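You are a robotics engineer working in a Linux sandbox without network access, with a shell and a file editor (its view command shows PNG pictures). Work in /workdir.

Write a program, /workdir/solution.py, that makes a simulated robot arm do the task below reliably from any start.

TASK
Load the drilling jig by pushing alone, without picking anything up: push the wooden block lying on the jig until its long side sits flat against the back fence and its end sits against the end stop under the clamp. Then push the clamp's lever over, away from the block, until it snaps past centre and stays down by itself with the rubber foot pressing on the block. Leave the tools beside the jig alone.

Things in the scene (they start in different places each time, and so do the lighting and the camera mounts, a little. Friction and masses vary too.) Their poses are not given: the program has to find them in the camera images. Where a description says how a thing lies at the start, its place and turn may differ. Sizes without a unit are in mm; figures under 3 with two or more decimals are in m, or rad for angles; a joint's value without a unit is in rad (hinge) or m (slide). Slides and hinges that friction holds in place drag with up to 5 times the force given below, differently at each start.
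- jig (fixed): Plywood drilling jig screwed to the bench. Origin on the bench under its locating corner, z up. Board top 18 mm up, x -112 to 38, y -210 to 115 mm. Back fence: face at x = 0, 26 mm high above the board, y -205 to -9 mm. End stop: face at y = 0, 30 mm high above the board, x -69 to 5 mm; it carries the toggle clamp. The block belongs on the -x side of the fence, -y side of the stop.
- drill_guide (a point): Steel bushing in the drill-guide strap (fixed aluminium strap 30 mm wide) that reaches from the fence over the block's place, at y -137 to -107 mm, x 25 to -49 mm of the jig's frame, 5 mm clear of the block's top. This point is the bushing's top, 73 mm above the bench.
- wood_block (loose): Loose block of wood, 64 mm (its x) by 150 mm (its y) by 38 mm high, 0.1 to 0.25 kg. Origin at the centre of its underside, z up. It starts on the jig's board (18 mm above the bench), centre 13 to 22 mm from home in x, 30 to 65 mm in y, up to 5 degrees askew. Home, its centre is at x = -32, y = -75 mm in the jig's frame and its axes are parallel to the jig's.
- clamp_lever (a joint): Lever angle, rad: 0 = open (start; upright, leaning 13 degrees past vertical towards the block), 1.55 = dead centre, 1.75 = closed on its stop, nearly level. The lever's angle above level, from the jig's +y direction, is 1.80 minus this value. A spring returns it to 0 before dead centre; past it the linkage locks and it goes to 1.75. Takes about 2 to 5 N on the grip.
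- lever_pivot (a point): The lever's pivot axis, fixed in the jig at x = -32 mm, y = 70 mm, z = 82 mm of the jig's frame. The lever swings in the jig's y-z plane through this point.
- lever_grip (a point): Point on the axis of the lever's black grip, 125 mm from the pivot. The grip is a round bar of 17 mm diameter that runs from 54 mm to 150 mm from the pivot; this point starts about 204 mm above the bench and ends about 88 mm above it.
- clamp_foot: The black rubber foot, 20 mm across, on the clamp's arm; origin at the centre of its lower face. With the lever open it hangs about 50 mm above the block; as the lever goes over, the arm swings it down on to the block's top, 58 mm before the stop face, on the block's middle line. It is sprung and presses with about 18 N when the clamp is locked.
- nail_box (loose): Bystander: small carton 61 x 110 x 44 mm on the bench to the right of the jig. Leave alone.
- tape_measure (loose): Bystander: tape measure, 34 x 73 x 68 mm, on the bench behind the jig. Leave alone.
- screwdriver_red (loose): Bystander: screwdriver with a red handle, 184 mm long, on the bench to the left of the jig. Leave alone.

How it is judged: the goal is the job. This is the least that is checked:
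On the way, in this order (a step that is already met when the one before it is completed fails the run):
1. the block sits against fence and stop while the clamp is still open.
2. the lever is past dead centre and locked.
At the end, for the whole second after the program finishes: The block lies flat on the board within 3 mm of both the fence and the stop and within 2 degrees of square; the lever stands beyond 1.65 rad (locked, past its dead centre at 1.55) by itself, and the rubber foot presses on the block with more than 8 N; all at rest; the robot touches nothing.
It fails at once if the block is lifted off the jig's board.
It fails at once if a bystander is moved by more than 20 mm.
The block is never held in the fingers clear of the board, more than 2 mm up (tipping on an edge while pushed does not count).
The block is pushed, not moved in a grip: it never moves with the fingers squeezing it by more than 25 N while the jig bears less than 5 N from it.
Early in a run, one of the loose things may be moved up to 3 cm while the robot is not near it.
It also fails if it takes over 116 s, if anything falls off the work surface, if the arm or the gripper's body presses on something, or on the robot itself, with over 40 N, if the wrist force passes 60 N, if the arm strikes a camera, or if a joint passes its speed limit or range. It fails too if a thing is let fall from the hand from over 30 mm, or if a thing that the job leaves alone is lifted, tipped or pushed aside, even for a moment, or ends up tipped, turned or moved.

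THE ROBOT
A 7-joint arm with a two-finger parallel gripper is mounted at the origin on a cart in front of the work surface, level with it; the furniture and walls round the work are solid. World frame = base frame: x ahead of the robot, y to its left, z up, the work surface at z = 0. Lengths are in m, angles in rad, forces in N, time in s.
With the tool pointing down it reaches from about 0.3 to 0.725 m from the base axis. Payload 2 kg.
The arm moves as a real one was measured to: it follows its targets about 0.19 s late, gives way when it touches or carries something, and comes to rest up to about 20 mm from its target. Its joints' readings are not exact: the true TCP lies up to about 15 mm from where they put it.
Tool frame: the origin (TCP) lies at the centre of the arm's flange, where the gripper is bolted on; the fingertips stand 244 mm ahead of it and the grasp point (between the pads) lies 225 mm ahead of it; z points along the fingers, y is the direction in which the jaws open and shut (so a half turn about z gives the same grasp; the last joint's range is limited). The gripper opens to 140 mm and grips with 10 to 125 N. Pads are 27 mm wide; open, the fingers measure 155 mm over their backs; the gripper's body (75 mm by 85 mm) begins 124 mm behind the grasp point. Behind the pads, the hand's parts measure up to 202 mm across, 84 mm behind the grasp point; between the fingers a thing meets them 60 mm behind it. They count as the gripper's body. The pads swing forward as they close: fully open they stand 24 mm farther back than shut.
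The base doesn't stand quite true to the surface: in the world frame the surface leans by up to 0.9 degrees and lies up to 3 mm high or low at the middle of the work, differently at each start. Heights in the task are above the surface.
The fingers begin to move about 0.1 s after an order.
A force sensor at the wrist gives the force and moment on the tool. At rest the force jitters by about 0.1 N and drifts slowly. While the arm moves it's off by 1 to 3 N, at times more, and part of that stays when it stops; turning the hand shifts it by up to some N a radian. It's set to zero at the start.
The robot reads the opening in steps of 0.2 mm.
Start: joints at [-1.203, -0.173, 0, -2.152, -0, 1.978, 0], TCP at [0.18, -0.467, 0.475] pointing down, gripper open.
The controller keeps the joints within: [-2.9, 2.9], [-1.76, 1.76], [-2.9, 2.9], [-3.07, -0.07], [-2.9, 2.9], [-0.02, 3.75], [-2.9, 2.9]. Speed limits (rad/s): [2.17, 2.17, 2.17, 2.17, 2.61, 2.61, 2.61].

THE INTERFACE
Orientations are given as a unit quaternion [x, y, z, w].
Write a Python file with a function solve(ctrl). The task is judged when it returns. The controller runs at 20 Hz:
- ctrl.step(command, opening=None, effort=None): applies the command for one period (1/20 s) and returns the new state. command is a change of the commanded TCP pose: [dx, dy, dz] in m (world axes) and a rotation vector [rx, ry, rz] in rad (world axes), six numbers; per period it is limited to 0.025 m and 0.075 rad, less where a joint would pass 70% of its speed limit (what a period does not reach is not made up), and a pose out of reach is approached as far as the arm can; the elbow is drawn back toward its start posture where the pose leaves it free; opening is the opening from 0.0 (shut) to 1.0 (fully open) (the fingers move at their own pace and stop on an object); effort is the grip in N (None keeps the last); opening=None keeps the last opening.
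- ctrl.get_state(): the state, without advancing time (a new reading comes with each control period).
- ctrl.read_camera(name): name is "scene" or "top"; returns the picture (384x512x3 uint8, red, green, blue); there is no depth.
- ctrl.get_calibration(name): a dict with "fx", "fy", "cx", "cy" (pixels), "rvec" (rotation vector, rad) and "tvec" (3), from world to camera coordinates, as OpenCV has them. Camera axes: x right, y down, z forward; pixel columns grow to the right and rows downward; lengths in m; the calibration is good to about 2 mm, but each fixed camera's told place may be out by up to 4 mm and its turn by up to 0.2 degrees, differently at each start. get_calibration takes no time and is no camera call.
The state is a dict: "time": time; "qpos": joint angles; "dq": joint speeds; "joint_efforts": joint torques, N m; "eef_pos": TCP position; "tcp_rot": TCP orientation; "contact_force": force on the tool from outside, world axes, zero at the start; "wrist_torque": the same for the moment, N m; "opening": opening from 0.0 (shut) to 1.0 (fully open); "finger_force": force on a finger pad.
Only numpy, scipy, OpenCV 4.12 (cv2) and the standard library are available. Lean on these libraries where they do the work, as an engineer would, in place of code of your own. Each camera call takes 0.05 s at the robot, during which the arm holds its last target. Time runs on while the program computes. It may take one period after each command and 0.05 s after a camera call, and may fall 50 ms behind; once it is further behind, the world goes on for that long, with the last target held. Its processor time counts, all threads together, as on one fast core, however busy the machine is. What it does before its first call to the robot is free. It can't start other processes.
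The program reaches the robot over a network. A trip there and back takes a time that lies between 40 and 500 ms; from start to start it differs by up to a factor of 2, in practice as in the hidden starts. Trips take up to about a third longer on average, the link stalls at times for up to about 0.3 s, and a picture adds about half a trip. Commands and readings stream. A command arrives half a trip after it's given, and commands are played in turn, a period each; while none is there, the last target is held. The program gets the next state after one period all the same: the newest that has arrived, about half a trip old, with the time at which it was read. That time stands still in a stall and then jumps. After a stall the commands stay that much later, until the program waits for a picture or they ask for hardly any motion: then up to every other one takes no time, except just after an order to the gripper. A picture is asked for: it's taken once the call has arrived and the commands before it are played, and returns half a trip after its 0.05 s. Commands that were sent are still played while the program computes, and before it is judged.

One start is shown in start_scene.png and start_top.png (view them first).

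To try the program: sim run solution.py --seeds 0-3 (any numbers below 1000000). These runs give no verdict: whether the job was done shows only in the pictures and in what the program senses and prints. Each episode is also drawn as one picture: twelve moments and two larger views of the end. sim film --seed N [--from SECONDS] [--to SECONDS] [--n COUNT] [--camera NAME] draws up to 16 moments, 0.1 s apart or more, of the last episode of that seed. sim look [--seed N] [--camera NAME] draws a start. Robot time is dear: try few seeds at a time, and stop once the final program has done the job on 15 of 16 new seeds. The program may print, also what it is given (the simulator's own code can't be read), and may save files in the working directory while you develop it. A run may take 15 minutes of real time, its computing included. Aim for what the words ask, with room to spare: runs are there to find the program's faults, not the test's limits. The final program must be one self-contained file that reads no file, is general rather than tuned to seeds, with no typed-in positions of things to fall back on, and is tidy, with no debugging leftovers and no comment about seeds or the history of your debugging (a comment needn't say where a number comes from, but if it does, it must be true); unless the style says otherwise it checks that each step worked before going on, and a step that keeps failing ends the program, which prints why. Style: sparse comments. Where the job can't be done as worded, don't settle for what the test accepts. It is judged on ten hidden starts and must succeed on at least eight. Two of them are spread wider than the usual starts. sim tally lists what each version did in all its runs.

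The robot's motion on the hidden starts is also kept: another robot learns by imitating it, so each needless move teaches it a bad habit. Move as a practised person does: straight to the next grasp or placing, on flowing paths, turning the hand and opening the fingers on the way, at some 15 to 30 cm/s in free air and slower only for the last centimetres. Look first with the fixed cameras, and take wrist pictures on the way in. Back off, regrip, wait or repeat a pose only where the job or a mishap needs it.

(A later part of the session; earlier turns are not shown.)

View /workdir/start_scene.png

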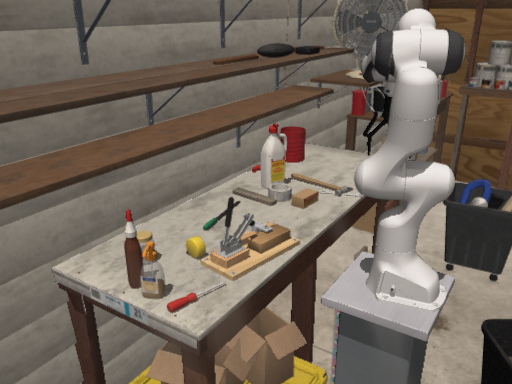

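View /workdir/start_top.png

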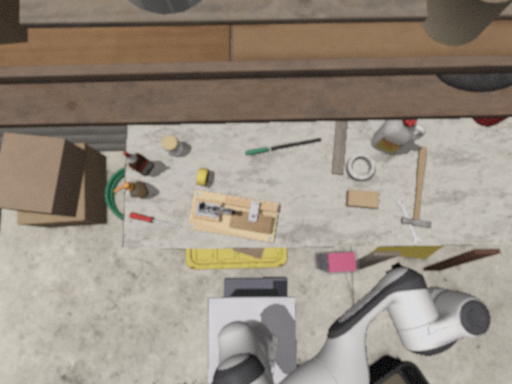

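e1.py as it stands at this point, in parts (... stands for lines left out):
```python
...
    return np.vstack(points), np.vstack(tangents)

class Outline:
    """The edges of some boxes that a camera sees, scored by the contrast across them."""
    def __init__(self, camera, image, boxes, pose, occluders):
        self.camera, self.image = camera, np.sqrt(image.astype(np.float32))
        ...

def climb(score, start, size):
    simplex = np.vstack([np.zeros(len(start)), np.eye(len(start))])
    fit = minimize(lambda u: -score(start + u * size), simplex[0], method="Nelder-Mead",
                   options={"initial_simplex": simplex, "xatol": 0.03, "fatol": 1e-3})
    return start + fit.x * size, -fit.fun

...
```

```bash
cd /workdir; cat > solution.py <<'E'
"""Load the drilling jig: push the block into its corner, then push the toggle clamp shut.

Positions are in metres in the jig's frame unless they are said to be in the world's.
"""
import itertools

import cv2
import numpy as np
from scipy.interpolate import CubicHermiteSpline, PchipInterpolator
from scipy.optimize import minimize
from scipy.spatial.transform import Rotation

# Boxes are (low corner, high corner); the block's is in its own frame.
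BOARD = np.array([[-112, -210, 0], [38, 115, 18]]) / 1000
FENCE = np.array([[0, -205, 18], [30, -9, 44]]) / 1000
STOP = np.array([[-69, 0, 18], [5, 100, 48]]) / 1000
STRAP = np.array([[-49, -137, 61], [25, -107, 67]]) / 1000
CLAMP = np.array([[-54, 10, 48], [-10, 92, 88]]) / 1000
CLAMP_ARM = np.array([[-44, -68, 85], [-20, 20, 140]]) / 1000
BLOCK = np.array([[-32, -75, 0], [32, 75, 38]]) / 1000
HALF_WIDTH, HALF_LENGTH = BLOCK[1, :2]
HOME = np.array([-HALF_WIDTH, -HALF_LENGTH, 0.0])  # x, y, yaw
MID_START = np.array([-0.05, -0.122, 0.0])  # middle of the range the block starts in
PIVOT = np.array([-0.032, 0.070, 0.082])
LEVER_OPEN, LEVER_SHUT = 1.80, 0.05  # angles above level
GRIP_RADIUS = 0.0085

# The nearly shut fingers make a square pusher with a groove that takes the lever's grip.
TIP = np.array([0, 0, 0.244])  # in the tool frame
GAP, FULL_OPENING = 0.012, 0.140
TIP_HALF = 0.0135
PAD = np.array([[-TIP_HALF, GAP / 2, -0.065], [TIP_HALF, TIP_HALF, 0]])
TILT, LEAN = np.radians(30), np.radians(10)
FORWARD = Rotation.from_euler("xzx", [np.pi, -np.pi / 2, TILT])  # pointing down and towards +y
SIDEWAYS = FORWARD * Rotation.from_euler("x", LEAN)  # also a little towards the fence
NOSE = TIP_HALF * np.cos(TILT)

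PERIOD = 0.05
PUSH_HEIGHT, HOVER_HEIGHT = 0.038, 0.088
CLEARANCE = 0.016
PUSH_RADIUS = 0.118
FREE_SPEED, NEAR_SPEED, PUSH_SPEED, CREEP_SPEED = 0.24, 0.14, 0.06, 0.014
SEATED_FORCE, FORCE_LIMIT = 4.0, 32.0
ATTEMPTS = 3
X, Y, Z = np.eye(3)


class Failure(Exception):
    pass


def frame(x, y, yaw, z=0.0):
    c, s = np.cos(yaw), np.sin(yaw)
    return np.array([[c, -s, 0, x], [s, c, 0, y], [0, 0, 1, z], [0, 0, 0, 1]])


def rigid(shift, rotvec):
    T = np.eye(4)
    T[:3, :3], T[:3, 3] = Rotation.from_rotvec(rotvec).as_matrix(), shift
    return T


def block_frame(pose):
    return frame(*pose, BOARD[1, 2])


def apply(T, points):
    return points @ T[:3, :3].T + T[:3, 3]


def grid(*axes):
    return np.stack(np.meshgrid(*axes, indexing="ij"), -1)


def grid_around(centre, spans, steps):
    axes = [np.arange(-round(s / d), round(s / d) + 1) * d for s, d in zip(spans, steps)]
    return centre + grid(*axes).reshape(-1, len(axes))


def climb(score, start, sizes):
    simplex = np.vstack([np.zeros(len(start)), np.diag(np.ones(len(start)))])
    fit = minimize(lambda u: -score(start + u * sizes), simplex[0], method="Nelder-Mead",
                   options={"initial_simplex": simplex, "xatol": 0.05, "fatol": 1e-3})
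    return start + fit.x * sizes, -fit.fun


# ---------------------------------------------------------------- seeing

def sample(image, pixels):
    p = pixels.astype(np.float32)
    return cv2.remap(image, p[..., 0], p[..., 1], cv2.INTER_LINEAR, borderMode=cv2.BORDER_REPLICATE)


class Camera:
    """Projects world points until it is anchored, and points of the jig's frame from then on."""

    def __init__(self, ctrl, name, shading):
        self.ctrl, self.name, self.shading = ctrl, name, shading
        cal = ctrl.get_calibration(name)
        self.focal, self.centre = np.array([cal["fx"], cal["fy"]]), np.array([cal["cx"], cal["cy"]])
        self.T = rigid(cal["tvec"], cal["rvec"])
        self.look()
        self.first_image = self.image

    def look(self):
        self.image = self.ctrl.read_camera(self.name)
        log = cv2.GaussianBlur(np.log(self.image.astype(np.float32) + 15), (0, 0), 0.6)
        self.features = cv2.transform(log, 3 * np.eye(3) + (self.shading - 3) / 3)  # hue counts more than shade

    def anchor(self, T):
        self.T = self.T @ T

    def project(self, points):
        p = apply(self.T, points)
        return p[..., :2] / p[..., 2:] * self.focal + self.centre

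    def sees_past(self, points, box, T):
        back = np.linalg.inv(T)
        points, eye = apply(back, points), apply(back, np.linalg.inv(self.T)[:3, 3])
        with np.errstate(divide="ignore", invalid="ignore"):
            t = (box[:, None] + [[[2e-4]], [[-2e-4]]] - points) / (eye - points)
        return np.maximum(t.min(0).max(1), 0) >= t.max(0).min(1)


def box_edges(box, step=0.005):
    points, tangents = [], []
    for axis in range(3):
        others = [a for a in range(3) if a != axis]
        along = np.arange(box[0, axis] + step / 2, box[1, axis], step)
        for place in itertools.product(*box.T[others]):
            p = np.empty((len(along), 3))
            p[:, axis], p[:, others] = along, place
            points.append(p)
            tangents.append(np.tile(np.eye(3)[axis], (len(p), 1)))
    return np.vstack(points), np.vstack(tangents)


class Outline:
    """The edges of some boxes that a camera sees, scored by the contrast across them."""

    def __init__(self, camera, boxes, T, occluders):
        points, tangents = map(np.vstack, zip(*map(box_edges, boxes)))
        placed = apply(T, points)
        seen = np.all([camera.sees_past(placed, *o) for o in [(b, T) for b in boxes] + occluders], 0)
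        along = (camera.project(apply(T, points + 0.001 * tangents)) - camera.project(placed))[seen]
        length = np.linalg.norm(along, axis=1)
        self.camera, self.points = camera, points[seen]
        self.normals = along[:, ::-1] * [1, -1] / length[:, None]
        self.weights = length / length.sum()

    def score(self, frames, reach=0.7):
        frames = np.reshape(frames, (-1, 4, 4))
        px = self.camera.project(self.points @ frames[:, :3, :3].transpose(0, 2, 1) + frames[:, None, :3, 3])
        a, b = (sample(self.camera.features, px + side * self.normals) for side in (reach, -reach))
        return np.log1p(np.linalg.norm(a - b, axis=2) / 0.15) @ self.weights


def local_contrast(rgb):
    r, g, b = cv2.split(np.log(rgb + 10))
    features = np.dstack([g, 4 * (r - g), 1.5 * np.minimum(g - b, 0.4)])
    return cv2.GaussianBlur(features, (0, 0), 0.8) - cv2.GaussianBlur(features, (0, 0), 5)


def jig_candidates(top):
    """World (x, y, yaw), best first, from matching a sketch of the jig to a plan view of the bench."""
    cell, half = 0.005, 40
    xs, ys = np.arange(0.12, 0.95, cell), np.arange(-0.6, 0.6, cell)
    plan = local_contrast(sample(top.image, top.project(grid(xs, ys, [0.05])[:, :, 0])).astype(np.float32))
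    span = np.arange(-half, half + 1) * cell
    patch, middle = grid(span, span, [0])[:, :, 0], BOARD.mean(0)
    parts = [(BOARD, (215, 185, 135)), (BLOCK + MID_START, (160, 120, 80)), (STRAP, (210, 210, 205)),
             (CLAMP, (110, 110, 110)), (CLAMP_ARM, (125, 120, 110))]
    found = []
    for yaw in np.radians(np.arange(-48, 49, 4)):
        p = apply(frame(0, 0, -yaw), patch) + middle
        sketch = np.full(p.shape, (185, 180, 165), np.float32)
        for box, colour in parts:
            sketch[((p > box[0]) & (p < box[1]))[..., :2].all(-1)] = colour
        _, match, _, (j, i) = cv2.minMaxLoc(cv2.matchTemplate(plan, local_contrast(sketch), cv2.TM_CCOEFF_NORMED))
        found.append((match, *apply(frame(xs[i + half], ys[j + half], yaw), -middle)[:2], yaw))
    return np.array(sorted(found, reverse=True))[:, 1:]


def jig_outline(camera, T):
    return Outline(camera, [BOARD, FENCE, STOP, STRAP], T,
                   [(CLAMP, T), (CLAMP_ARM, T), (BLOCK, T @ block_frame(MID_START))])


def fit_jig(camera, guess, span):
    outline = jig_outline(camera, frame(*guess))
    tries = grid_around(guess, (span, span, 0.04), (0.004, 0.004, 0.02))
    pose = tries[outline.score([frame(*p) for p in tries], 1.2).argmax()]
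    return climb(lambda p: outline.score(frame(*p))[0], pose, np.array([0.002, 0.002, 0.015]))


def find_jig(top, scene):
    """The jig's frame in the world. Anchors each camera to the jig, which cancels its mounting error."""
    for guess in jig_candidates(top)[:6]:
        from_top, _ = fit_jig(top, guess, 0.012)
        from_scene, quality = fit_jig(scene, from_top, 0.024)
        print("DBG jig", from_top, from_scene - from_top, quality)
        if quality > 1.1:
            break
    else:
        raise Failure("the jig was not found")
    top.anchor(frame(*from_top))
    scene.anchor(frame(*from_scene))
    outline, lean = jig_outline(scene, np.eye(4)), np.zeros(6)
    sizes = np.repeat([0.004, 0.01], 3)
    for _ in range(2):
        lean, _ = climb(lambda p: outline.score(rigid(p[:3], p[3:]))[0] - 0.002 * np.sum((p / sizes)[2:5] ** 2),
                        lean, sizes)
    scene.anchor(rigid(lean[:3], lean[3:]))
    return frame(*from_top)


def find_block(cameras, guess, spans):
    """The block's (x, y, yaw) within spans of guess."""
    fixed = [(box, np.eye(4)) for box in (FENCE, STOP, STRAP, CLAMP, CLAMP_ARM)]

    def scorer(pose, reach):
        outlines = [Outline(camera, [BLOCK], block_frame(pose), fixed) for camera in cameras]
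        return lambda frames: np.mean([o.score(frames, reach) for o in outlines], 0)

    tries = grid_around(guess, spans, (0.004, 0.004, 0.05))
    pose = tries[scorer(guess, 1.2)(np.array([block_frame(p) for p in tries])).argmax()]
    score = scorer(pose, 0.7)
    pose, quality = climb(lambda p: score(block_frame(p))[0], pose, np.array([0.002, 0.002, 0.02]))
    print("DBG block", (pose * [1e3, 1e3, 57.3]).round(1), round(quality, 2))
    if quality < 0.7:
        raise Failure("the block was not found")
    return pose


def finger_match(camera, tip, turn, offsets):
    """How well the dark fingers fit the picture for each offset of the fingertips."""
    zoom, half, window = 4, 22, 8
    centre = camera.project(tip)
    now, before = (cv2.getRectSubPix(image, (2 * half + 1,) * 2, tuple(centre)).max(2).astype(np.float32)
                   for image in (camera.image, camera.first_image))
    dark = np.clip((before - now) / np.maximum(before - now.min(), 25), 0, 1) ** 3
    size = (2 * window + 1) * zoom
    shape = np.zeros((size, size), np.float32)
    corners = np.array(list(itertools.product(*PAD.T)))
    for side in (1, -1):
        px = (camera.project(tip + turn.apply(corners * [1, side, 1])) - centre) * zoom + (size - 1) / 2
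        cv2.fillConvexPoly(shape, cv2.convexHull(np.round(px).astype(np.int32)), 1)
    match = cv2.matchTemplate(cv2.resize(dark, None, fx=zoom, fy=zoom),
                              cv2.GaussianBlur(shape, (0, 0), 0.6 * zoom), cv2.TM_CCOEFF_NORMED)
    return sample(match, (camera.project(tip + offsets) - centre + half - window) * zoom)


def find_fingertips(sightings):
    """Where the fingertips are seen to be, less where the joints put them."""
    span = np.arange(-16, 17) * 0.0015
    offsets = grid(span, span, span).reshape(len(span), -1, 3)
    matches = [finger_match(camera, tip, turn, offsets) for camera, tip, turn in sightings]
    clear = [m for m in matches if m.max() > 0.62]
    if not clear:
        raise Failure("the fingertips were not seen")
    best = (sum(clear) - 0.015 * np.sum((offsets / 0.01) ** 2, -1)).argmax()
    print("DBG tip", offsets.reshape(-1, 3)[best] * 1e3, [(round(float(m.flat[best]), 2), round(float(m.max()), 2)) for m in matches])
    return offsets.reshape(-1, 3)[best]


def lever_direction(angle):
    return np.array([0, np.cos(angle), np.sin(angle)])


def lever_is_shut(scene):
    """Whether the black grip shows where the locked lever holds it."""
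    radii = np.linspace(0.07, 0.14, 15)[None, :, None]
    px = scene.project(PIVOT + radii * lever_direction(LEVER_SHUT))
    was = scene.project(PIVOT + radii * lever_direction(LEVER_OPEN))
    black = np.median(sample(scene.first_image, was).max(2))
    print("DBG lever", black, sample(scene.image, px).max(2))
    return np.mean(sample(scene.image, px).max(2) < black + 35) > 0.7


# ---------------------------------------------------------------- moving

class Arm:
    """Steers the point midway between the fingertips."""

    def __init__(self, ctrl, jig):
        self.ctrl, self.jig = ctrl, jig
        self.jig_turn = Rotation.from_matrix(jig[:3, :3])
        self.offset = np.zeros(3)  # true fingertips less their reading
        self.trim = np.zeros(3)  # added to the goal against sag and joint friction
        self.read(ctrl.get_state())
        self.goal, self.goal_turn = self.tip, self.turn
        self.sent = [self.tip] * 20
        self.command = self.flange(self.tip, self.turn)

    def read(self, state):
        turn = Rotation.from_quat(state["tcp_rot"])
        self.reading = apply(np.linalg.inv(self.jig), state["eef_pos"] + turn.apply(TIP))
        self.turn = self.jig_turn.inv() * turn
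        self.force = self.jig_turn.inv().apply(state["contact_force"])

    @property
    def tip(self):
        return self.reading + self.offset

    def flange(self, tip, turn):
        turn = self.jig_turn * turn
        return apply(self.jig, tip) - turn.apply(TIP), turn

    def step(self, goal, turn, hold=0.0):
        """One period. On the axes in hold the trim is learned, once the command there has been steady."""
        recent = np.array(self.sent[-20:-6])
        steady = np.ptp(recent, axis=0) < 0.005
        self.trim += 0.12 * hold * steady * (recent.mean(0) - self.reading - self.trim)
        self.trim = np.clip(self.trim, -0.018, 0.018)
        self.goal, self.goal_turn = goal, turn
        self.sent.append(goal + self.trim - self.offset)
        (old_place, old_turn), self.command = self.command, self.flange(self.sent[-1], turn)
        change = np.r_[self.command[0] - old_place, (self.command[1] * old_turn.inv()).as_rotvec()]
        self.read(self.ctrl.step(change, GAP / FULL_OPENING))
        if np.linalg.norm(self.force) > FORCE_LIMIT:
            self.relax()
            raise Failure("the hand ran into something")

    def relax(self):
        place, _ = self.flange(self.sent[-20], self.goal_turn)
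        for _ in range(10):
            self.ctrl.step(np.r_[(place - self.command[0]) / 10, 0, 0, 0])

    def restart(self):
        """Go on from where the resting hand is, without a jump in the command."""
        self.goal = self.tip
        self.trim = self.sent[-1] - self.reading

    def follow(self, legs, hold=0.0, end_velocity=np.zeros(3)):
        """One smooth motion through legs of (point, mean speed, turn)."""
        knots = np.array([np.r_[p, (turn * FORWARD.inv()).as_rotvec()]
                          for p, _, turn in [(self.goal, 0, self.goal_turn)] + legs])
        moves = np.diff(knots, axis=0)
        spans = np.maximum(np.linalg.norm(moves[:, :3], axis=1) / [leg[1] for leg in legs],
                           np.linalg.norm(moves[:, 3:], axis=1) / 0.7)
        times = np.r_[0, np.cumsum(np.maximum(spans, PERIOD))]
        slopes = PchipInterpolator(times, knots)(times, 1)
        slopes[0], slopes[-1] = 0, np.r_[end_velocity, 0, 0, 0]
        path = CubicHermiteSpline(times, knots, slopes)
        for pose in path(np.linspace(0, times[-1], int(np.ceil(times[-1] / PERIOD)) + 1)[1:]):
            self.step(pose[:3], Rotation.from_rotvec(pose[3:]) * FORWARD, hold)

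    def push_home(self, legs, direction, hold):
        """Follow legs, then creep on until the thing stops giving way. Returns whether it did."""
        self.follow(legs, hold, direction * CREEP_SPEED)
        print("DBG creep from", self.force.round(1))
        for _ in range(int(0.04 / CREEP_SPEED / PERIOD)):
            self.step(self.goal + direction * CREEP_SPEED * PERIOD, self.goal_turn)
            if -self.force @ direction > SEATED_FORCE:
                print("DBG touch", (self.tip * 1e3).round(1), (self.goal * 1e3).round(1), self.force.round(1))
                return True
        return False


# ---------------------------------------------------------------- the job

def behind_block(block):
    """Where the fingertips stand just short of the middle of the block's free end."""
    x, y, _ = apply(block_frame(block), -HALF_LENGTH * Y)
    return np.array([x, y - NOSE - CLEARANCE, PUSH_HEIGHT])


def hover_point(block):
    return behind_block(block) + [0, -0.012, HOVER_HEIGHT - PUSH_HEIGHT]


def side_lane(block):
    """The x at which the fingertips pass the block's free side."""
    return block[0] - HALF_WIDTH - HALF_LENGTH * abs(np.sin(block[2])) - TIP_HALF - CLEARANCE


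def push_to_stop(arm, block):
    """From the hover point. Returns where the block then lies."""
    start = behind_block(block)
    seated = np.array([start[0], -2 * HALF_LENGTH - NOSE, PUSH_HEIGHT])
    legs = [(start + [0, -0.006, 0.012], NEAR_SPEED, FORWARD), (start + 0.008 * Y, PUSH_SPEED, FORWARD),
            (seated + 0.003 * Y, PUSH_SPEED, FORWARD)]
    if not arm.push_home(legs, Y, X + Z):
        raise Failure("the block never met the end stop")
    return np.array([start[0], HOME[1], 0.0])


def push_to_fence(arm, block):
    """From behind the block's end, round its corner. The push bears a little towards the stop."""
    lane, behind = side_lane(block), behind_block(block)
    seated = np.array([-2 * HALF_WIDTH - TIP_HALF, block[1], PUSH_HEIGHT])
    legs = [(behind - 0.010 * X, PUSH_SPEED * 1.5, FORWARD),
            (np.array([lane, behind[1] + 0.008, PUSH_HEIGHT + 0.004]), NEAR_SPEED, FORWARD),
            (np.array([lane - 0.002, block[1] - 0.018, PUSH_HEIGHT + 0.002]), NEAR_SPEED, SIDEWAYS),
            (np.array([lane + 0.014, block[1] - 0.002, PUSH_HEIGHT]), PUSH_SPEED * 1.3, SIDEWAYS),
            (seated + [0.003, 0.004, 0], PUSH_SPEED * 0.8, SIDEWAYS)]
    if not arm.push_home(legs, np.array([0.96, 0.28, 0]), Z):
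        raise Failure("the block never met the fence")


def lever_contact(angle, gap=0.0):
    """Where the fingertips are when they bear on the grip of the lever at this angle above level."""
    depth = GRIP_RADIUS + TIP_HALF * abs(np.sin(angle - TILT)) + gap
    return PIVOT + PUSH_RADIUS * lever_direction(angle) + depth * lever_direction(angle + np.pi / 2)


def rise_to_lever(arm):
    x, y = side_lane(HOME), arm.goal[1]
    arm.follow([(np.array([x + 0.006, y, PUSH_HEIGHT + 0.002]), PUSH_SPEED * 1.5, SIDEWAYS),
                (np.array([x, y + 0.01, 0.13]), FREE_SPEED * 0.8, SIDEWAYS),
                (lever_contact(LEVER_OPEN, CLEARANCE + 0.006), FREE_SPEED * 0.7, FORWARD)])


def return_to_block(arm, block):
    hover = hover_point(block)
    arm.follow([(np.array([hover[0], -0.11, arm.goal[2] - 0.02]), FREE_SPEED * 0.8, FORWARD),
                (hover, FREE_SPEED * 0.8, FORWARD)])


def is_seated(block):
    return np.all(np.abs(block - HOME) < [0.005, 0.005, 0.05])


def push_lever(arm):
    angles = np.linspace(LEVER_OPEN, LEVER_SHUT - 0.06, 9)
    speeds = [PUSH_SPEED, 0.10] + [NEAR_SPEED] * 5 + [0.10, PUSH_SPEED]
    arm.follow([(lever_contact(a), speed, FORWARD) for a, speed in zip(angles, speeds)], X)


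def lift_clear(arm):
    arm.follow([(arm.goal + [0, -0.03, 0.13], FREE_SPEED * 0.7, FORWARD)])


def load_jig(ctrl):
    top, scene = Camera(ctrl, "top", shading=0.4), Camera(ctrl, "scene", shading=1.0)
    arm = Arm(ctrl, find_jig(top, scene))
    block = find_block([top, scene], MID_START, (0.036, 0.048, 0.15))
    hover = hover_point(block)
    midway = (arm.goal + hover) / 2 + 0.02 * Z
    arm.follow([(hover, FREE_SPEED * 0.85, FORWARD)])

    # The second look finds the fingertips, and the block again in case it has been moved.
    sightings = []
    for camera in (scene, top):
        camera.look()
        arm.read(ctrl.get_state())
        sightings.append((camera, arm.reading, arm.turn))
    arm.offset = find_fingertips(sightings)
    arm.restart()
    block = find_block([top, scene], block, (0.032, 0.032, 0.1))

    for attempt in range(ATTEMPTS):
        if attempt:
            return_to_block(arm, block)
        if block[0] > STOP[0, 0] + 0.005:  # any further out it would swing round the stop's corner
            block = push_to_stop(arm, block)
        push_to_fence(arm, block)
        rise_to_lever(arm)
        scene.look()
        block = find_block([scene], np.array([HOME[0], block[1], 0]), (0.012, 0.016, 0.1))
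        if is_seated(block):
            break
    else:
        raise Failure("the block would not sit against the fence and the stop")

    for attempt in range(ATTEMPTS):
        if attempt:
            arm.follow([(lever_contact(LEVER_OPEN, CLEARANCE), FREE_SPEED, FORWARD)])
        push_lever(arm)
        lift_clear(arm)
        scene.look()
        if lever_is_shut(scene):
            return
        raise Failure("the lever would not lock")


def solve(ctrl):
    try:
        load_jig(ctrl)
    except Failure as reason:
        print("Stopped:", reason)
    else:
        print("The block is seated and clamped.")
E
cat > wrap.txt <<'E'

import pickle as _pk, os as _os
_solve=solve
class _C:
    def __init__(s,c): s.c=c;s.pics=[];s.log=[]
    def __getattr__(s,n): return getattr(s.c,n)
    def read_camera(s,n):
        im=s.c.read_camera(n);s.pics.append((n,im,s.c.get_state()));return im
_step=Arm.step
_A={}
def _st(a,*k,**w):
    _A['a']=a
    try: _step(a,*k,**w)
    finally: a.ctrl.log.append(np.r_[a.ctrl.get_state()['time'],a.goal*1e3,a.tip*1e3,a.trim*1e3,a.force,np.degrees((a.turn*a.goal_turn.inv()).as_rotvec()),a.ctrl.get_state()['opening']*140])
Arm.step=_st
def solve(ctrl):
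    c=_C(ctrl);_solve(c)
    k=len(_os.listdir('/workdir/r'));print('REC',k)
    _pk.dump(dict(pics=c.pics,log=np.array(c.log),cal={n:ctrl.get_calibration(n) for n in('top','scene')}),open('/workdir/r/%d.pk'%k,'wb'))
E
mkdir -p r; cat > go.sh <<'E'
cat solution.py wrap.txt $2 > dev.py; sim run dev.py --seeds $1
E
cat > lg.py <<'E'
import pickle,sys,numpy as np
np.set_printoptions(precision=1,suppress=True,linewidth=200,floatmode='fixed')
L=pickle.load(open(f'r/{sys.argv[1]}.pk','rb'))['log']
for l in L[int(sys.argv[3]) if len(sys.argv)>3 else 0::int(sys.argv[2])]: print('%.2f'%l[0],'goal',l[1:4],'tip',l[4:7],'trim',l[7:10],'F',l[10:13],l[13:16],'%.1f'%l[16])
E
sh go.sh 0; python lg.py 0 3 40
```

```text
seed 0: ran (23.77 s, 0.4 s of it while the program computed)
  peaks (forces smoothed over 0.04 s; joint_speed as a share of its limit): {'wrist_N': 12.31, 'joint_speed': 0.36}
  printed:
    DBG jig [ 0.51005265 -0.01509583 -0.21783899] [-0.01051324 -0.00200344 -0.00589766] 1.3388663341591083
    DBG block [ -46.9 -108.2    3.6] 0.9
    DBG tip [0.  1.5 1.5] [(0.92, 0.95), (0.76, 0.79)]
    DBG block [ -47.2 -108.     3.2] 0.9
    DBG creep from [ 1.9 -1.6  1.5]
    DBG touch [ -33.2 -171.7   34.9] [ -43.  -153.8   38. ] [-0.7 -6.8  5.3]
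    DBG creep from [ 0.4 -0.3  1.3]
    DBG touch [-73.8 -70.1  42.6] [-58.4 -66.3  38. ] [-3.5 -2.8  4.3]
    DBG block [-28.7 -72.3  -3.4] 0.98
    DBG creep from [ 2.  -1.   1.2]
    DBG touch [ -30.9 -169.8   41.5] [ -33.1 -153.1   38. ] [-2.6 -6.2  4.8]
    DBG creep from [0.8 0.3 0.8]
    DBG touch [-73.8 -70.3  43.5] [-57.7 -66.1  38. ] [-3.3 -2.9  4.2]
    DBG block [-27.9 -72.5  -2.8] 0.98
    DBG lever 59.0 [[65 62 64 64 65 65 67 66 66 66 67 67 67 67 68]]
    The block is seated and clamped.
    REC 0
seed 0 drawn, picture: /workdir/pics/film_14_0.png
1 run
4.58 goal [ -44.8 -218.8   59.6] tip [ -52.1 -222.0   86.5] trim [9.9 0.7 3.0] F [ 1.1 -0.5  0.9] [-0.2  0.2  1.6] 12.1
4.72 goal [ -43.0 -214.3   45.9] tip [ -52.1 -222.0   86.5] trim [9.9 0.7 3.0] F [ 1.3 -0.4  0.8] [-0.2  0.2  1.6] 12.1
4.88 goal [ -43.0 -207.5   39.4] tip [ -51.9 -222.1   86.4] trim [9.9 0.7 3.0] F [ 1.0 -0.5  1.1] [-0.2  0.2  1.6] 12.1
5.03 goal [ -43.0 -199.7   38.0] tip [ -47.7 -223.3   80.1] trim [9.9 0.7 3.0] F [ 1.1 -0.9  2.3] [-0.5 -0.1  1.3] 12.1
5.17 goal [ -43.0 -189.9   38.0] tip [ -42.7 -220.1   61.5] trim [9.9 0.7 3.0] F [ 1.1 -1.6  0.7] [-0.5  0.1  1.0] 12.1
5.33 goal [ -43.0 -178.9   38.0] tip [ -40.6 -213.8   45.6] trim [9.9 0.7 3.0] F [ 1.3 -0.4 -0.5] [-0.2  0.5  0.9] 12.1
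5.47 goal [ -43.0 -168.8   38.0] tip [ -38.9 -207.2   39.2] trim [9.9 0.7 3.0] F [ 1.3 -0.8  0.6] [0.0 0.6 1.0] 12.1
5.62 goal [ -43.0 -161.3   38.0] tip [ -36.5 -199.9   37.7] trim [8.3 0.7 3.0] F [ 1.0 -1.0  1.3] [0.2 0.4 1.2] 12.1
5.76 goal [ -43.0 -158.0   38.0] tip [ -34.4 -191.7   36.3] trim [7.1 0.7 3.0] F [ 1.5 -1.3  1.4] [0.3 0.3 1.4] 12.1
5.92 goal [ -43.0 -155.9   38.0] tip [ -33.3 -179.6   35.1] trim [7.1 0.7 3.0] F [ 1.8 -1.0  1.7] [0.5 0.2 1.6] 12.1
6.06 goal [ -43.0 -153.8   38.0] tip [ -33.2 -171.7   34.9] trim [7.1 0.7 3.0] F [-0.7 -6.8  5.3] [0.4 0.2 1.7] 12.1
6.22 goal [ -46.2 -166.1   38.0] tip [ -34.9 -171.6   35.3] trim [7.1 0.7 3.9] F [ 1.0 -4.9  2.1] [-0.3 -0.1  1.6] 12.1
6.37 goal [ -53.3 -177.7   38.0] tip [ -35.7 -171.4   35.4] trim [7.1 0.7 4.5] F [ 1.0 -5.1  1.7] [-0.6 -0.2  1.5] 12.1
6.51 goal [ -74.3 -176.1   39.4] tip [ -35.6 -171.3   35.5] trim [7.1 0.7 4.8] F [ 0.4 -6.2  2.0] [-0.8 -0.3  1.5] 12.1
6.67 goal [ -99.4 -172.2   41.6] tip [ -36.0 -172.0   35.5] trim [7.1 0.7 5.1] F [ 1.4 -0.8  1.7] [-0.8 -0.3  1.3] 12.1
6.83 goal [-105.0 -164.8   41.9] tip [ -38.0 -176.8   34.6] trim [7.1 0.7 5.5] F [ 1.9 -0.2  1.1] [-0.9  0.3  1.0] 12.1
6.97 goal [-105.8 -144.0   41.6] tip [ -46.1 -182.3   32.5] trim [7.1 0.7 6.4] F [ 2.4 -0.8  1.3] [-0.9  3.4  1.6] 12.1
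7.11 goal [-106.3 -117.6   40.9] tip [ -64.1 -182.0   31.7] trim [7.1 0.7 6.4] F [ 1.4 -0.4  1.0] [-0.8  7.4  3.5] 12.1
7.28 goal [-106.5  -96.3   40.2] tip [ -86.5 -176.2   35.2] trim [7.1 0.7 6.4] F [ 0.8 -1.3  0.5] [-0.6  9.7  4.6] 12.1
7.42 goal [-102.7  -85.3   39.1] tip [ -92.9 -161.8   41.2] trim [7.1 0.7 6.4] F [ 0.8 -1.3  1.2] [0.5 8.7 3.8] 12.1
7.57 goal [-92.5 -78.1  38.1] tip [ -90.7 -139.8   43.3] trim [7.1 0.7 5.9] F [ 1.7 -1.2  1.1] [1.3 5.8 2.2] 12.1
7.72 goal [-84.5 -74.3  38.0] tip [ -91.6 -109.6   42.3] trim [7.1 0.7 5.3] F [0.7 0.2 0.5] [1.5 3.0 0.7] 12.1
7.88 goal [-77.2 -71.8  38.0] tip [-97.5 -90.0  41.3] trim [7.1 0.7 5.2] F [0.5 0.7 1.3] [0.9 1.9 0.3] 12.1
8.01 goal [-73.8 -70.8  38.0] tip [-95.6 -82.1  42.1] trim [7.1 0.7 5.2] F [ 0.7 -0.5  1.5] [0.5 1.3 0.4] 12.1
8.17 goal [-71.8 -70.2  38.0] tip [-90.7 -77.4  42.3] trim [7.1 0.7 5.2] F [ 0.9 -0.6  1.2] [0.0 0.8 0.6] 12.1
8.32 goal [-69.8 -69.6  38.0] tip [-86.0 -74.1  43.1] trim [7.1 0.7 5.2] F [ 0.9 -1.4  1.6] [-0.3  0.3  1.0] 12.1
8.47 goal [-67.8 -69.0  38.0] tip [-81.0 -72.0  43.4] trim [7.1 0.7 5.2] F [ 0.8 -1.0  1.4] [-0.5  0.0  1.4] 12.1
8.61 goal [-65.8 -68.5  38.0] tip [-77.7 -70.9  43.0] trim [7.1 0.7 5.2] F [ 0.9 -1.1  1.1] [-0.5 -0.0  1.5] 12.1
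8.78 goal [-63.7 -67.9  38.0] tip [-75.3 -70.4  42.7] trim [7.1 0.7 5.2] F [ 1.4 -0.8  1.2] [-0.5 -0.0  1.5] 12.1
8.93 goal [-61.7 -67.3  38.0] tip [-74.0 -70.3  42.5] trim [7.1 0.7 5.2] F [-2.1 -1.4  3.7] [-0.4  0.0  1.5] 12.1
9.07 goal [-59.7 -66.7  38.0] tip [-73.9 -70.1  42.5] trim [7.1 0.7 5.2] F [-2.5 -2.3  3.6] [-0.4  0.0  1.4] 12.1
9.20 goal [-60.0 -66.3  38.1] tip [-73.8 -70.1  42.5] trim [7.1 0.7 5.2] F [-3.7 -3.0  4.4] [-0.3  0.1  1.3] 12.1
9.38 goal [-76.0 -66.3  38.8] tip [-73.6 -70.0  42.6] trim [7.1 0.7 5.2] F [-5.2 -3.6  5.6] [-0.3  0.1  1.3] 12.1
9.53 goal [-87.8 -66.3  40.3] tip [-73.5 -70.0  42.6] trim [7.1 0.7 5.2] F [-6.6 -4.4  6.3] [-0.2  0.1  1.2] 12.1
9.67 goal [-90.7 -64.9  59.9] tip [-73.4 -70.0  42.6] trim [7.1 0.7 5.2] F [-7.9 -4.9  7.0] [-0.2  0.2  1.1] 12.1
9.82 goal [-92.7 -61.6  95.3] tip [-73.9 -70.0  42.4] trim [7.1 0.7 5.2] F [-1.7 -2.2  4.1] [-0.1  0.2  1.1] 12.1
9.97 goal [-93.5 -57.1 126.6] tip [-76.7 -68.3  40.9] trim [7.1 0.7 5.2] F [ 1.0 -1.0  1.1] [-0.0  0.4  1.2] 12.1
10.12 goal [-87.1 -47.7 145.9] tip [-79.7 -67.8  41.7] trim [7.1 0.7 5.2] F [ 1.5 -0.1 -0.4] [-0.1 -0.4  0.6] 12.1
10.28 goal [-68.2 -30.0 164.1] tip [-78.7 -68.0  60.6] trim [7.1 0.7 5.2] F [ 1.3 -1.6 -0.2] [-0.3 -3.2 -1.1] 12.1
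10.43 goal [-46.8 -11.5 178.7] tip [-78.2 -64.1  95.7] trim [7.1 0.7 5.2] F [ 1.8 -0.5  1.4] [-0.3 -6.5 -3.0] 12.1
10.57 goal [-33.1  -0.0 186.5] tip [-78.2 -57.8 128.9] trim [7.1 0.7 5.2] F [ 0.5 -1.4  2.2] [-0.4 -9.0 -4.2] 12.1
11.30 goal [-32.1  -5.1 186.3] tip [-24.0   1.8 188.2] trim [7.1 0.7 5.2] F [ 1.4 -0.6  1.0] [-0.0 -1.8  0.1] 12.1
11.47 goal [-32.4 -30.9 182.9] tip [-24.0   2.0 185.6] trim [7.1 0.7 5.2] F [ 1.1 -0.6  0.6] [ 0.0 -1.4  0.2] 12.1
11.62 goal [-32.8 -66.5 177.2] tip [-23.9   2.1 186.1] trim [7.1 0.7 5.2] F [ 1.1 -0.5  1.0] [ 0.1 -1.4  0.2] 12.1
11.76 goal [ -33.1 -100.2  170.0] tip [-23.8   1.6 186.2] trim [7.1 0.7 5.2] F [1.4 0.1 1.3] [-0.0 -1.4  0.3] 12.1
11.92 goal [ -33.1 -125.1  158.3] tip [-25.1  -9.2 185.4] trim [7.1 0.7 5.2] F [2.1 1.2 1.6] [-0.4 -1.1 -0.1] 12.1
12.07 goal [ -33.1 -151.0  133.6] tip [-26.1 -36.5 183.0] trim [7.1 0.7 5.2] F [1.8 0.6 1.1] [-0.8 -0.7 -1.0] 12.1
12.22 goal [ -33.1 -173.3  106.5] tip [-26.6 -73.6 177.9] trim [7.1 0.7 5.2] F [ 1.3 -1.0  1.7] [-0.8 -0.7 -1.5] 12.1
12.37 goal [ -33.1 -185.9   89.4] tip [ -26.6 -106.7  169.6] trim [7.1 0.7 5.2] F [ 1.3 -0.8  1.2] [-0.7 -0.8 -1.8] 12.1
12.51 goal [ -33.1 -185.8   78.7] tip [ -27.6 -129.8  156.1] trim [5.7 0.7 5.2] F [1.2 0.4 1.5] [-0.5 -0.6 -1.7] 12.1
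12.67 goal [ -33.1 -181.9   53.4] tip [ -31.6 -151.4  132.8] trim [4.9 0.7 5.2] F [ 0.9 -1.0  1.0] [-0.0 -0.0 -1.3] 12.1
12.82 goal [ -33.1 -176.8   43.8] tip [ -33.8 -171.0  107.0] trim [5.3 0.7 5.2] F [ 1.0 -1.6  0.1] [ 0.0  0.5 -1.1] 12.1
12.96 goal [ -33.1 -169.8   38.5] tip [ -34.9 -180.7   90.2] trim [6.2 0.7 5.2] F [ 1.8 -1.5  1.4] [ 0.1  0.9 -0.9] 12.1
13.12 goal [ -33.1 -160.7   38.0] tip [ -34.5 -184.2   74.6] trim [6.8 0.7 5.2] F [ 0.8 -0.7  1.9] [-0.4  1.1 -0.6] 12.1
13.24 goal [ -33.1 -157.3   38.0] tip [ -33.5 -182.4   60.2] trim [6.9 0.7 5.2] F [ 1.1 -0.8  0.4] [-0.6  1.2 -0.3] 12.1
13.41 goal [ -33.1 -155.2   38.0] tip [ -32.5 -175.6   46.2] trim [6.9 0.7 5.2] F [ 1.2 -0.4  0.5] [-0.6  1.5 -0.1] 12.1
13.56 goal [ -33.1 -153.1   38.0] tip [ -30.9 -169.8   41.5] trim [6.9 0.7 5.2] F [-2.6 -6.2  4.8] [-0.6  1.4  0.1] 12.1
13.72 goal [ -36.2 -165.6   38.0] tip [ -30.4 -169.8   41.0] trim [6.9 0.7 5.2] F [-2.0 -5.9  4.8] [-0.7  1.3  0.1] 12.1
13.87 goal [ -43.3 -177.7   38.0] tip [ -30.3 -169.7   40.9] trim [6.9 0.7 4.9] F [-2.3 -6.6  5.4] [-0.8  1.3  0.1] 12.1
14.01 goal [ -64.2 -176.1   39.4] tip [ -30.3 -169.6   40.9] trim [6.9 0.7 4.1] F [-2.7 -7.3  5.5] [-0.8  1.2  0.0] 12.1
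14.16 goal [ -89.7 -172.2   41.6] tip [ -30.5 -170.2   40.9] trim [6.9 0.7 3.5] F [ 0.3 -2.0  2.6] [-0.8  1.1 -0.1] 12.1
14.32 goal [ -95.2 -164.4   41.9] tip [ -31.7 -173.4   40.6] trim [6.9 0.7 3.1] F [ 1.5 -0.1  1.5] [-0.7  1.5 -0.1] 12.1
14.46 goal [ -96.0 -143.0   41.5] tip [ -38.6 -178.2   38.0] trim [6.9 0.7 3.1] F [ 2.6 -1.1  0.9] [-0.5  4.3  1.4] 12.1
14.59 goal [ -96.4 -116.2   40.9] tip [ -56.2 -177.8   35.1] trim [6.9 0.7 4.4] F [ 2.0 -0.7  0.2] [0.2 8.1 3.5] 12.1
14.75 goal [-96.6 -95.3  40.1] tip [ -78.7 -173.2   36.4] trim [6.9 0.7 5.7] F [ 0.6 -1.2  0.8] [ 0.6 10.3  4.7] 12.1
14.91 goal [-91.7 -85.0  39.0] tip [ -84.0 -162.3   38.9] trim [6.9 0.7 6.1] F [ 1.1 -2.2  0.9] [0.6 9.0 3.9] 12.1
15.07 goal [-81.5 -77.8  38.0] tip [ -80.9 -137.2   39.3] trim [6.9 0.7 6.0] F [ 1.3 -1.0  1.7] [1.1 5.7 2.1] 12.1
15.22 goal [-75.6 -71.8  38.0] tip [ -82.5 -109.0   39.1] trim [6.9 0.7 6.0] F [1.3 0.0 0.7] [1.1 3.0 0.7] 12.1
15.36 goal [-73.2 -70.6  38.0] tip [-87.7 -90.8  39.8] trim [6.9 0.7 6.0] F [ 0.6 -0.1  0.7] [0.7 2.0 0.4] 12.1
15.50 goal [-71.1 -70.0  38.0] tip [-85.1 -82.5  41.5] trim [6.9 0.7 6.0] F [ 1.7 -0.9  2.0] [0.3 1.3 0.4] 12.1
15.66 goal [-69.1 -69.4  38.0] tip [-80.5 -76.9  41.9] trim [6.9 0.7 6.0] F [ 2.1 -0.5  0.6] [0.1 0.8 0.6] 12.1
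15.81 goal [-67.1 -68.8  38.0] tip [-78.0 -72.7  42.3] trim [6.9 0.7 6.0] F [ 1.3 -0.5  1.1] [-0.1  0.5  0.9] 12.1
15.96 goal [-65.1 -68.3  38.0] tip [-76.1 -71.2  43.1] trim [6.9 0.7 6.0] F [ 1.1 -0.3  1.0] [-0.2  0.3  1.1] 12.1
16.11 goal [-63.1 -67.7  38.0] tip [-74.2 -70.6  43.9] trim [6.9 0.7 6.0] F [ 1.0 -0.6  1.1] [-0.3  0.2  1.2] 12.1
16.27 goal [-61.1 -67.1  38.0] tip [-73.9 -70.3  43.5] trim [6.9 0.7 6.0] F [-1.4 -2.3  3.2] [-0.3  0.2  1.3] 12.1
16.40 goal [-59.0 -66.5  38.0] tip [-73.8 -70.2  43.5] trim [6.9 0.7 6.0] F [-2.7 -2.6  3.4] [-0.3  0.2  1.3] 12.1
16.56 goal [-59.3 -66.1  38.0] tip [-73.7 -70.2  43.4] trim [6.9 0.7 6.0] F [-4.2 -3.2  4.7] [-0.3  0.2  1.3] 12.1
16.72 goal [-75.3 -66.1  38.7] tip [-73.6 -70.2  43.5] trim [6.9 0.7 6.0] F [-5.7 -3.5  5.8] [-0.3  0.2  1.3] 12.1
16.87 goal [-87.7 -66.1  40.1] tip [-73.5 -70.2  43.5] trim [6.9 0.7 6.0] F [-6.7 -4.1  6.4] [-0.2  0.2  1.2] 12.1
17.00 goal [-90.6 -64.8  58.8] tip [-73.4 -70.2  43.5] trim [6.9 0.7 6.0] F [-7.9 -4.9  7.5] [-0.2  0.2  1.2] 12.1
17.16 goal [-92.6 -61.5  94.1] tip [-73.6 -70.3  43.4] trim [6.9 0.7 6.0] F [-5.0 -2.8  6.5] [-0.2  0.2  1.1] 12.1
17.31 goal [-93.5 -57.0 126.0] tip [-75.8 -68.6  42.1] trim [6.9 0.7 6.0] F [ 1.3 -0.7  1.3] [-0.1  0.4  1.2] 12.1
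17.46 goal [-87.4 -47.8 145.5] tip [-80.2 -67.3  41.3] trim [6.9 0.7 6.0] F [ 0.9 -0.9 -0.3] [-0.0 -0.2  0.7] 12.1
17.59 goal [-68.5 -30.1 163.9] tip [-79.3 -68.5  51.9] trim [6.9 0.7 6.0] F [ 0.6 -0.5 -1.3] [-0.3 -3.1 -1.1] 12.1
17.75 goal [-47.0 -11.6 178.6] tip [-78.4 -64.9  84.8] trim [6.9 0.7 6.0] F [ 1.3 -0.7  0.6] [-0.3 -6.3 -2.8] 12.1
17.92 goal [-33.1  -0.0 186.5] tip [-78.1 -58.3 124.4] trim [6.9 0.7 6.0] F [ 0.9 -0.1  2.0] [-0.3 -8.9 -4.2] 12.1
18.68 goal [-32.0   3.3 187.6] tip [-24.1   2.0 188.6] trim [6.9 0.7 6.0] F [ 1.2 -0.2  0.8] [-0.0 -1.7  0.1] 12.1
18.82 goal [-32.0  13.0 189.8] tip [-24.1   2.1 186.5] trim [6.9 0.7 6.0] F [ 1.3 -0.4  0.7] [ 0.0 -1.4  0.2] 12.1
18.98 goal [-32.0  24.5 192.7] tip [-24.0   2.2 186.9] trim [6.9 0.7 6.0] F [ 1.5 -0.7  0.8] [ 0.1 -1.4  0.2] 12.1
19.12 goal [-32.0  38.0 197.5] tip [-23.9   2.3 187.3] trim [6.9 0.7 6.0] F [ 1.5 -0.9  1.1] [ 0.1 -1.4  0.2] 12.1
19.28 goal [-32.0  54.8 200.3] tip [-24.0   5.5 187.8] trim [6.9 0.7 6.0] F [ 0.9 -1.2  0.7] [ 0.1 -1.3  0.2] 12.1
19.43 goal [-32.0  76.1 201.1] tip [-24.7  14.9 189.2] trim [6.9 0.7 6.0] F [ 1.1 -0.5  1.0] [ 0.1 -0.9  0.5] 12.1
19.58 goal [-32.0  96.7 198.2] tip [-24.6  23.7 191.4] trim [4.6 0.7 6.0] F [ 1.5 -3.1  0.4] [-0.0 -0.6  0.6] 12.1
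19.73 goal [-32.0 116.4 191.7] tip [-25.1  34.1 193.8] trim [3.0 0.7 6.0] F [ 2.2 -4.2 -0.3] [-0.1 -0.3  0.7] 12.1
19.86 goal [-32.0 134.6 181.6] tip [-24.9  46.8 195.2] trim [2.0 0.7 6.0] F [ 2.2 -5.0 -0.5] [-0.4 -0.1  0.8] 12.1
20.03 goal [-32.0 150.9 168.6] tip [-25.8  69.8 195.6] trim [1.1 0.7 6.0] F [ 1.4 -4.6 -0.1] [-1.0  0.0  1.2] 12.1
20.18 goal [-32.0 164.9 152.7] tip [-28.0  89.8 194.1] trim [0.8 0.7 6.0] F [ 2.2 -5.0 -1.0] [-1.4  0.1  1.5] 12.1
20.32 goal [-32.0 175.1 136.5] tip [-28.1 105.4 188.1] trim [0.8 0.7 6.0] F [ 3.0 -5.3 -0.9] [-1.7 -0.4  1.3] 12.1
20.48 goal [-32.0 181.4 122.9] tip [-28.0 122.0 178.2] trim [0.8 0.7 6.0] F [ 2.9 -5.8  0.2] [-1.7 -0.7  1.1] 12.1
20.62 goal [-32.0 184.8 111.5] tip [-27.9 135.8 167.6] trim [-0.1  0.7  6.0] F [ 3.4 -5.3  0.6] [-1.6 -0.8  1.0] 12.1
20.77 goal [-32.0 187.2 100.9] tip [-27.9 151.6 152.6] trim [-0.9  0.7  6.0] F [ 2.1 -5.3  3.0] [-1.3 -0.8  0.8] 12.1
20.93 goal [-32.0 188.1  96.2] tip [-28.0 162.1 138.9] trim [-1.6  0.7  6.0] F [ 2.3 -4.8  1.9] [-1.2 -0.5  0.5] 12.1
21.07 goal [-32.0 185.4 108.2] tip [-28.5 169.7 127.0] trim [-1.6  0.7  6.0] F [ 3.4 -1.5  1.3] [-1.1 -0.2 -0.0] 12.1
21.23 goal [-32.0 178.7 137.3] tip [-34.8 180.1 114.5] trim [-1.6  0.7  6.0] F [ 2.0 -0.2  1.2] [-0.8  0.9 -0.1] 12.1
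21.38 goal [-32.0 170.3 173.3] tip [-34.3 181.6 112.0] trim [-1.6  0.7  6.0] F [-2.5 -6.1 11.7] [-0.7  0.8 -0.3] 12.1
21.52 goal [-32.0 162.8 205.9] tip [-33.9 181.4 112.4] trim [-1.6  0.7  6.0] F [-2.4 -3.7  7.2] [-0.6  0.8 -0.3] 12.1
21.68 goal [-32.0 158.5 224.7] tip [-32.2 181.2 116.7] trim [-1.6  0.7  6.0] F [ 1.1  0.1 -1.0] [-0.6  0.4 -0.3] 12.1
```

View /workdir/pics/film_14_0.png

```bash
cd /workdir; cat > ov.py <<'E'
import pickle,sys,numpy as np,cv2
import solution as S
from solution import *
class Fake:
    def __init__(s,d): s.d=d;s.i=0
    def get_calibration(s,n): return s.d['cal'][n]
    def read_camera(s,n): return s.im if hasattr(s,'im') else [p[1] for p in s.d['pics'] if p[0]==n][0]
def load(k):
    d=pickle.load(open(f'r/{k}.pk','rb'));f=Fake(d);C=dict(top=Camera(f,'top',.4),scene=Camera(f,'scene',1.));J=find_jig(C['top'],C['scene']);return d,f,C,J
if __name__=='__main__':
  T=[]
  for a in sys.argv[1:]:
    k,idx=a.split(':');d,f,C,J=load(k)
    for i in map(int,idx.split(',')):
        n,f.im,s=d['pics'][i];c=C[n];c.look()
        o=c.project(np.array([-.035,-.06,.06])).astype(int)-[40,32]
        im=cv2.resize(f.im[o[1]:o[1]+64,o[0]:o[0]+80,::-1],None,fx=10,fy=10,interpolation=cv2.INTER_CUBIC)
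        I=np.eye(4);B=block_frame(HOME)
        b=Outline(c,[BLOCK],B,[(x,I) for x in(FENCE,STOP,STRAP,CLAMP,CLAMP_ARM)])
        for P,col in((jig_outline(c,I).points,(255,0,0)),(apply(B,b.points),(0,255,0))):
          for q in (c.project(P)-o+.5)*10-.5: cv2.circle(im,tuple(q.round().astype(int)),1,col,-1)
        T.append(im)
  if len(T)%2:T.append(T[0]*0)
  cv2.imwrite('pics/ov.png',np.vstack([np.hstack(T[i:i+2]) for i in range(0,len(T),2)]))
E
python ov.py 0:1,2,4,6
```

View /workdir/pics/ov.png

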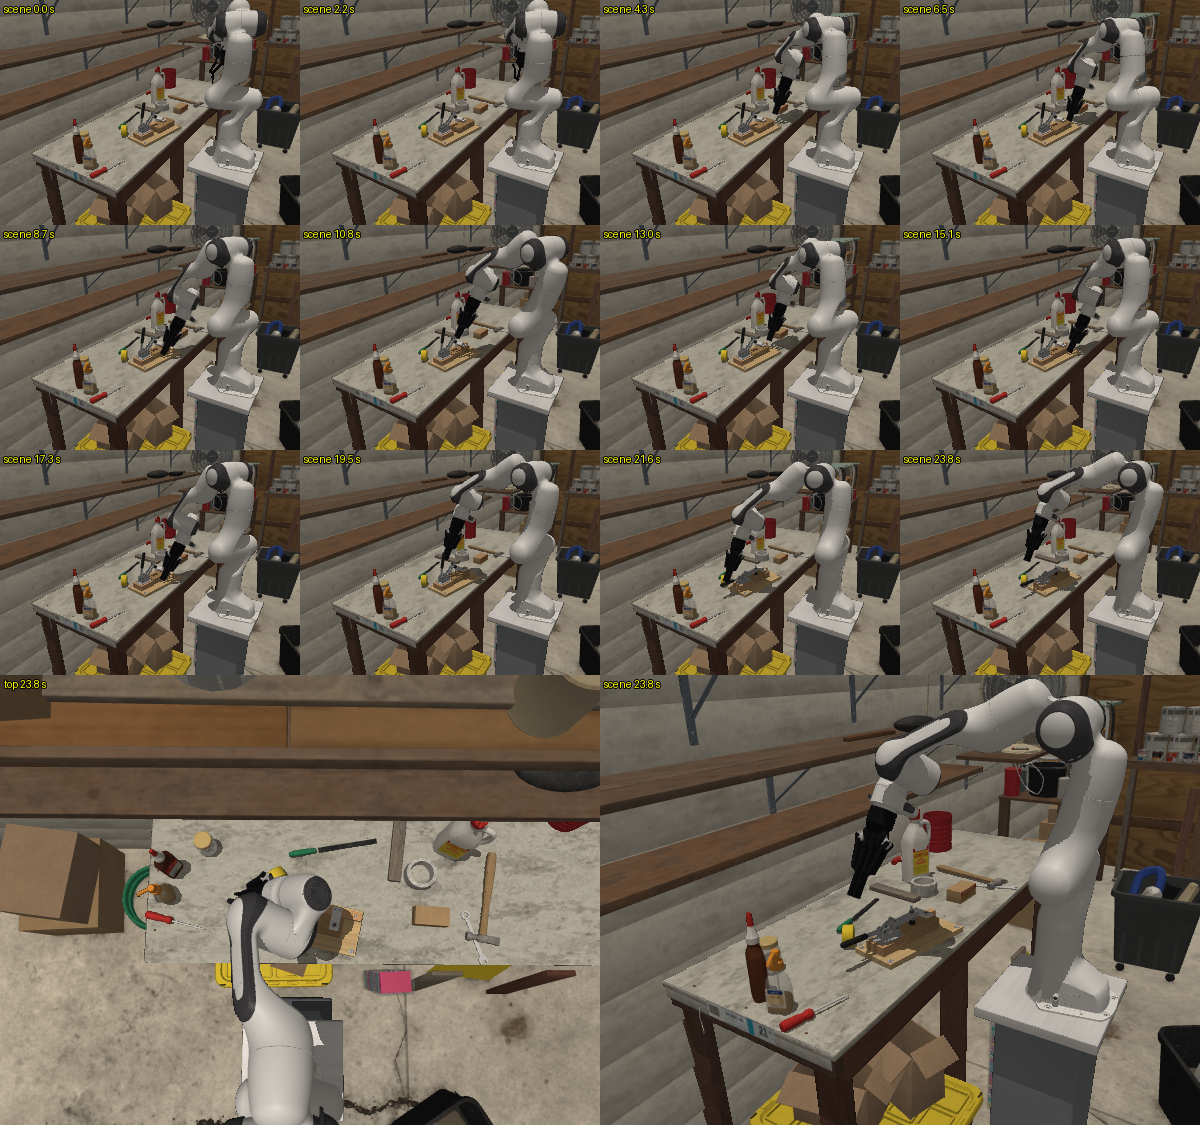

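```text
DBG jig [ 0.51005265 -0.01509583 -0.21783899] [-0.01051324 -0.00200344 -0.00589766] 1.3388663341591083
```

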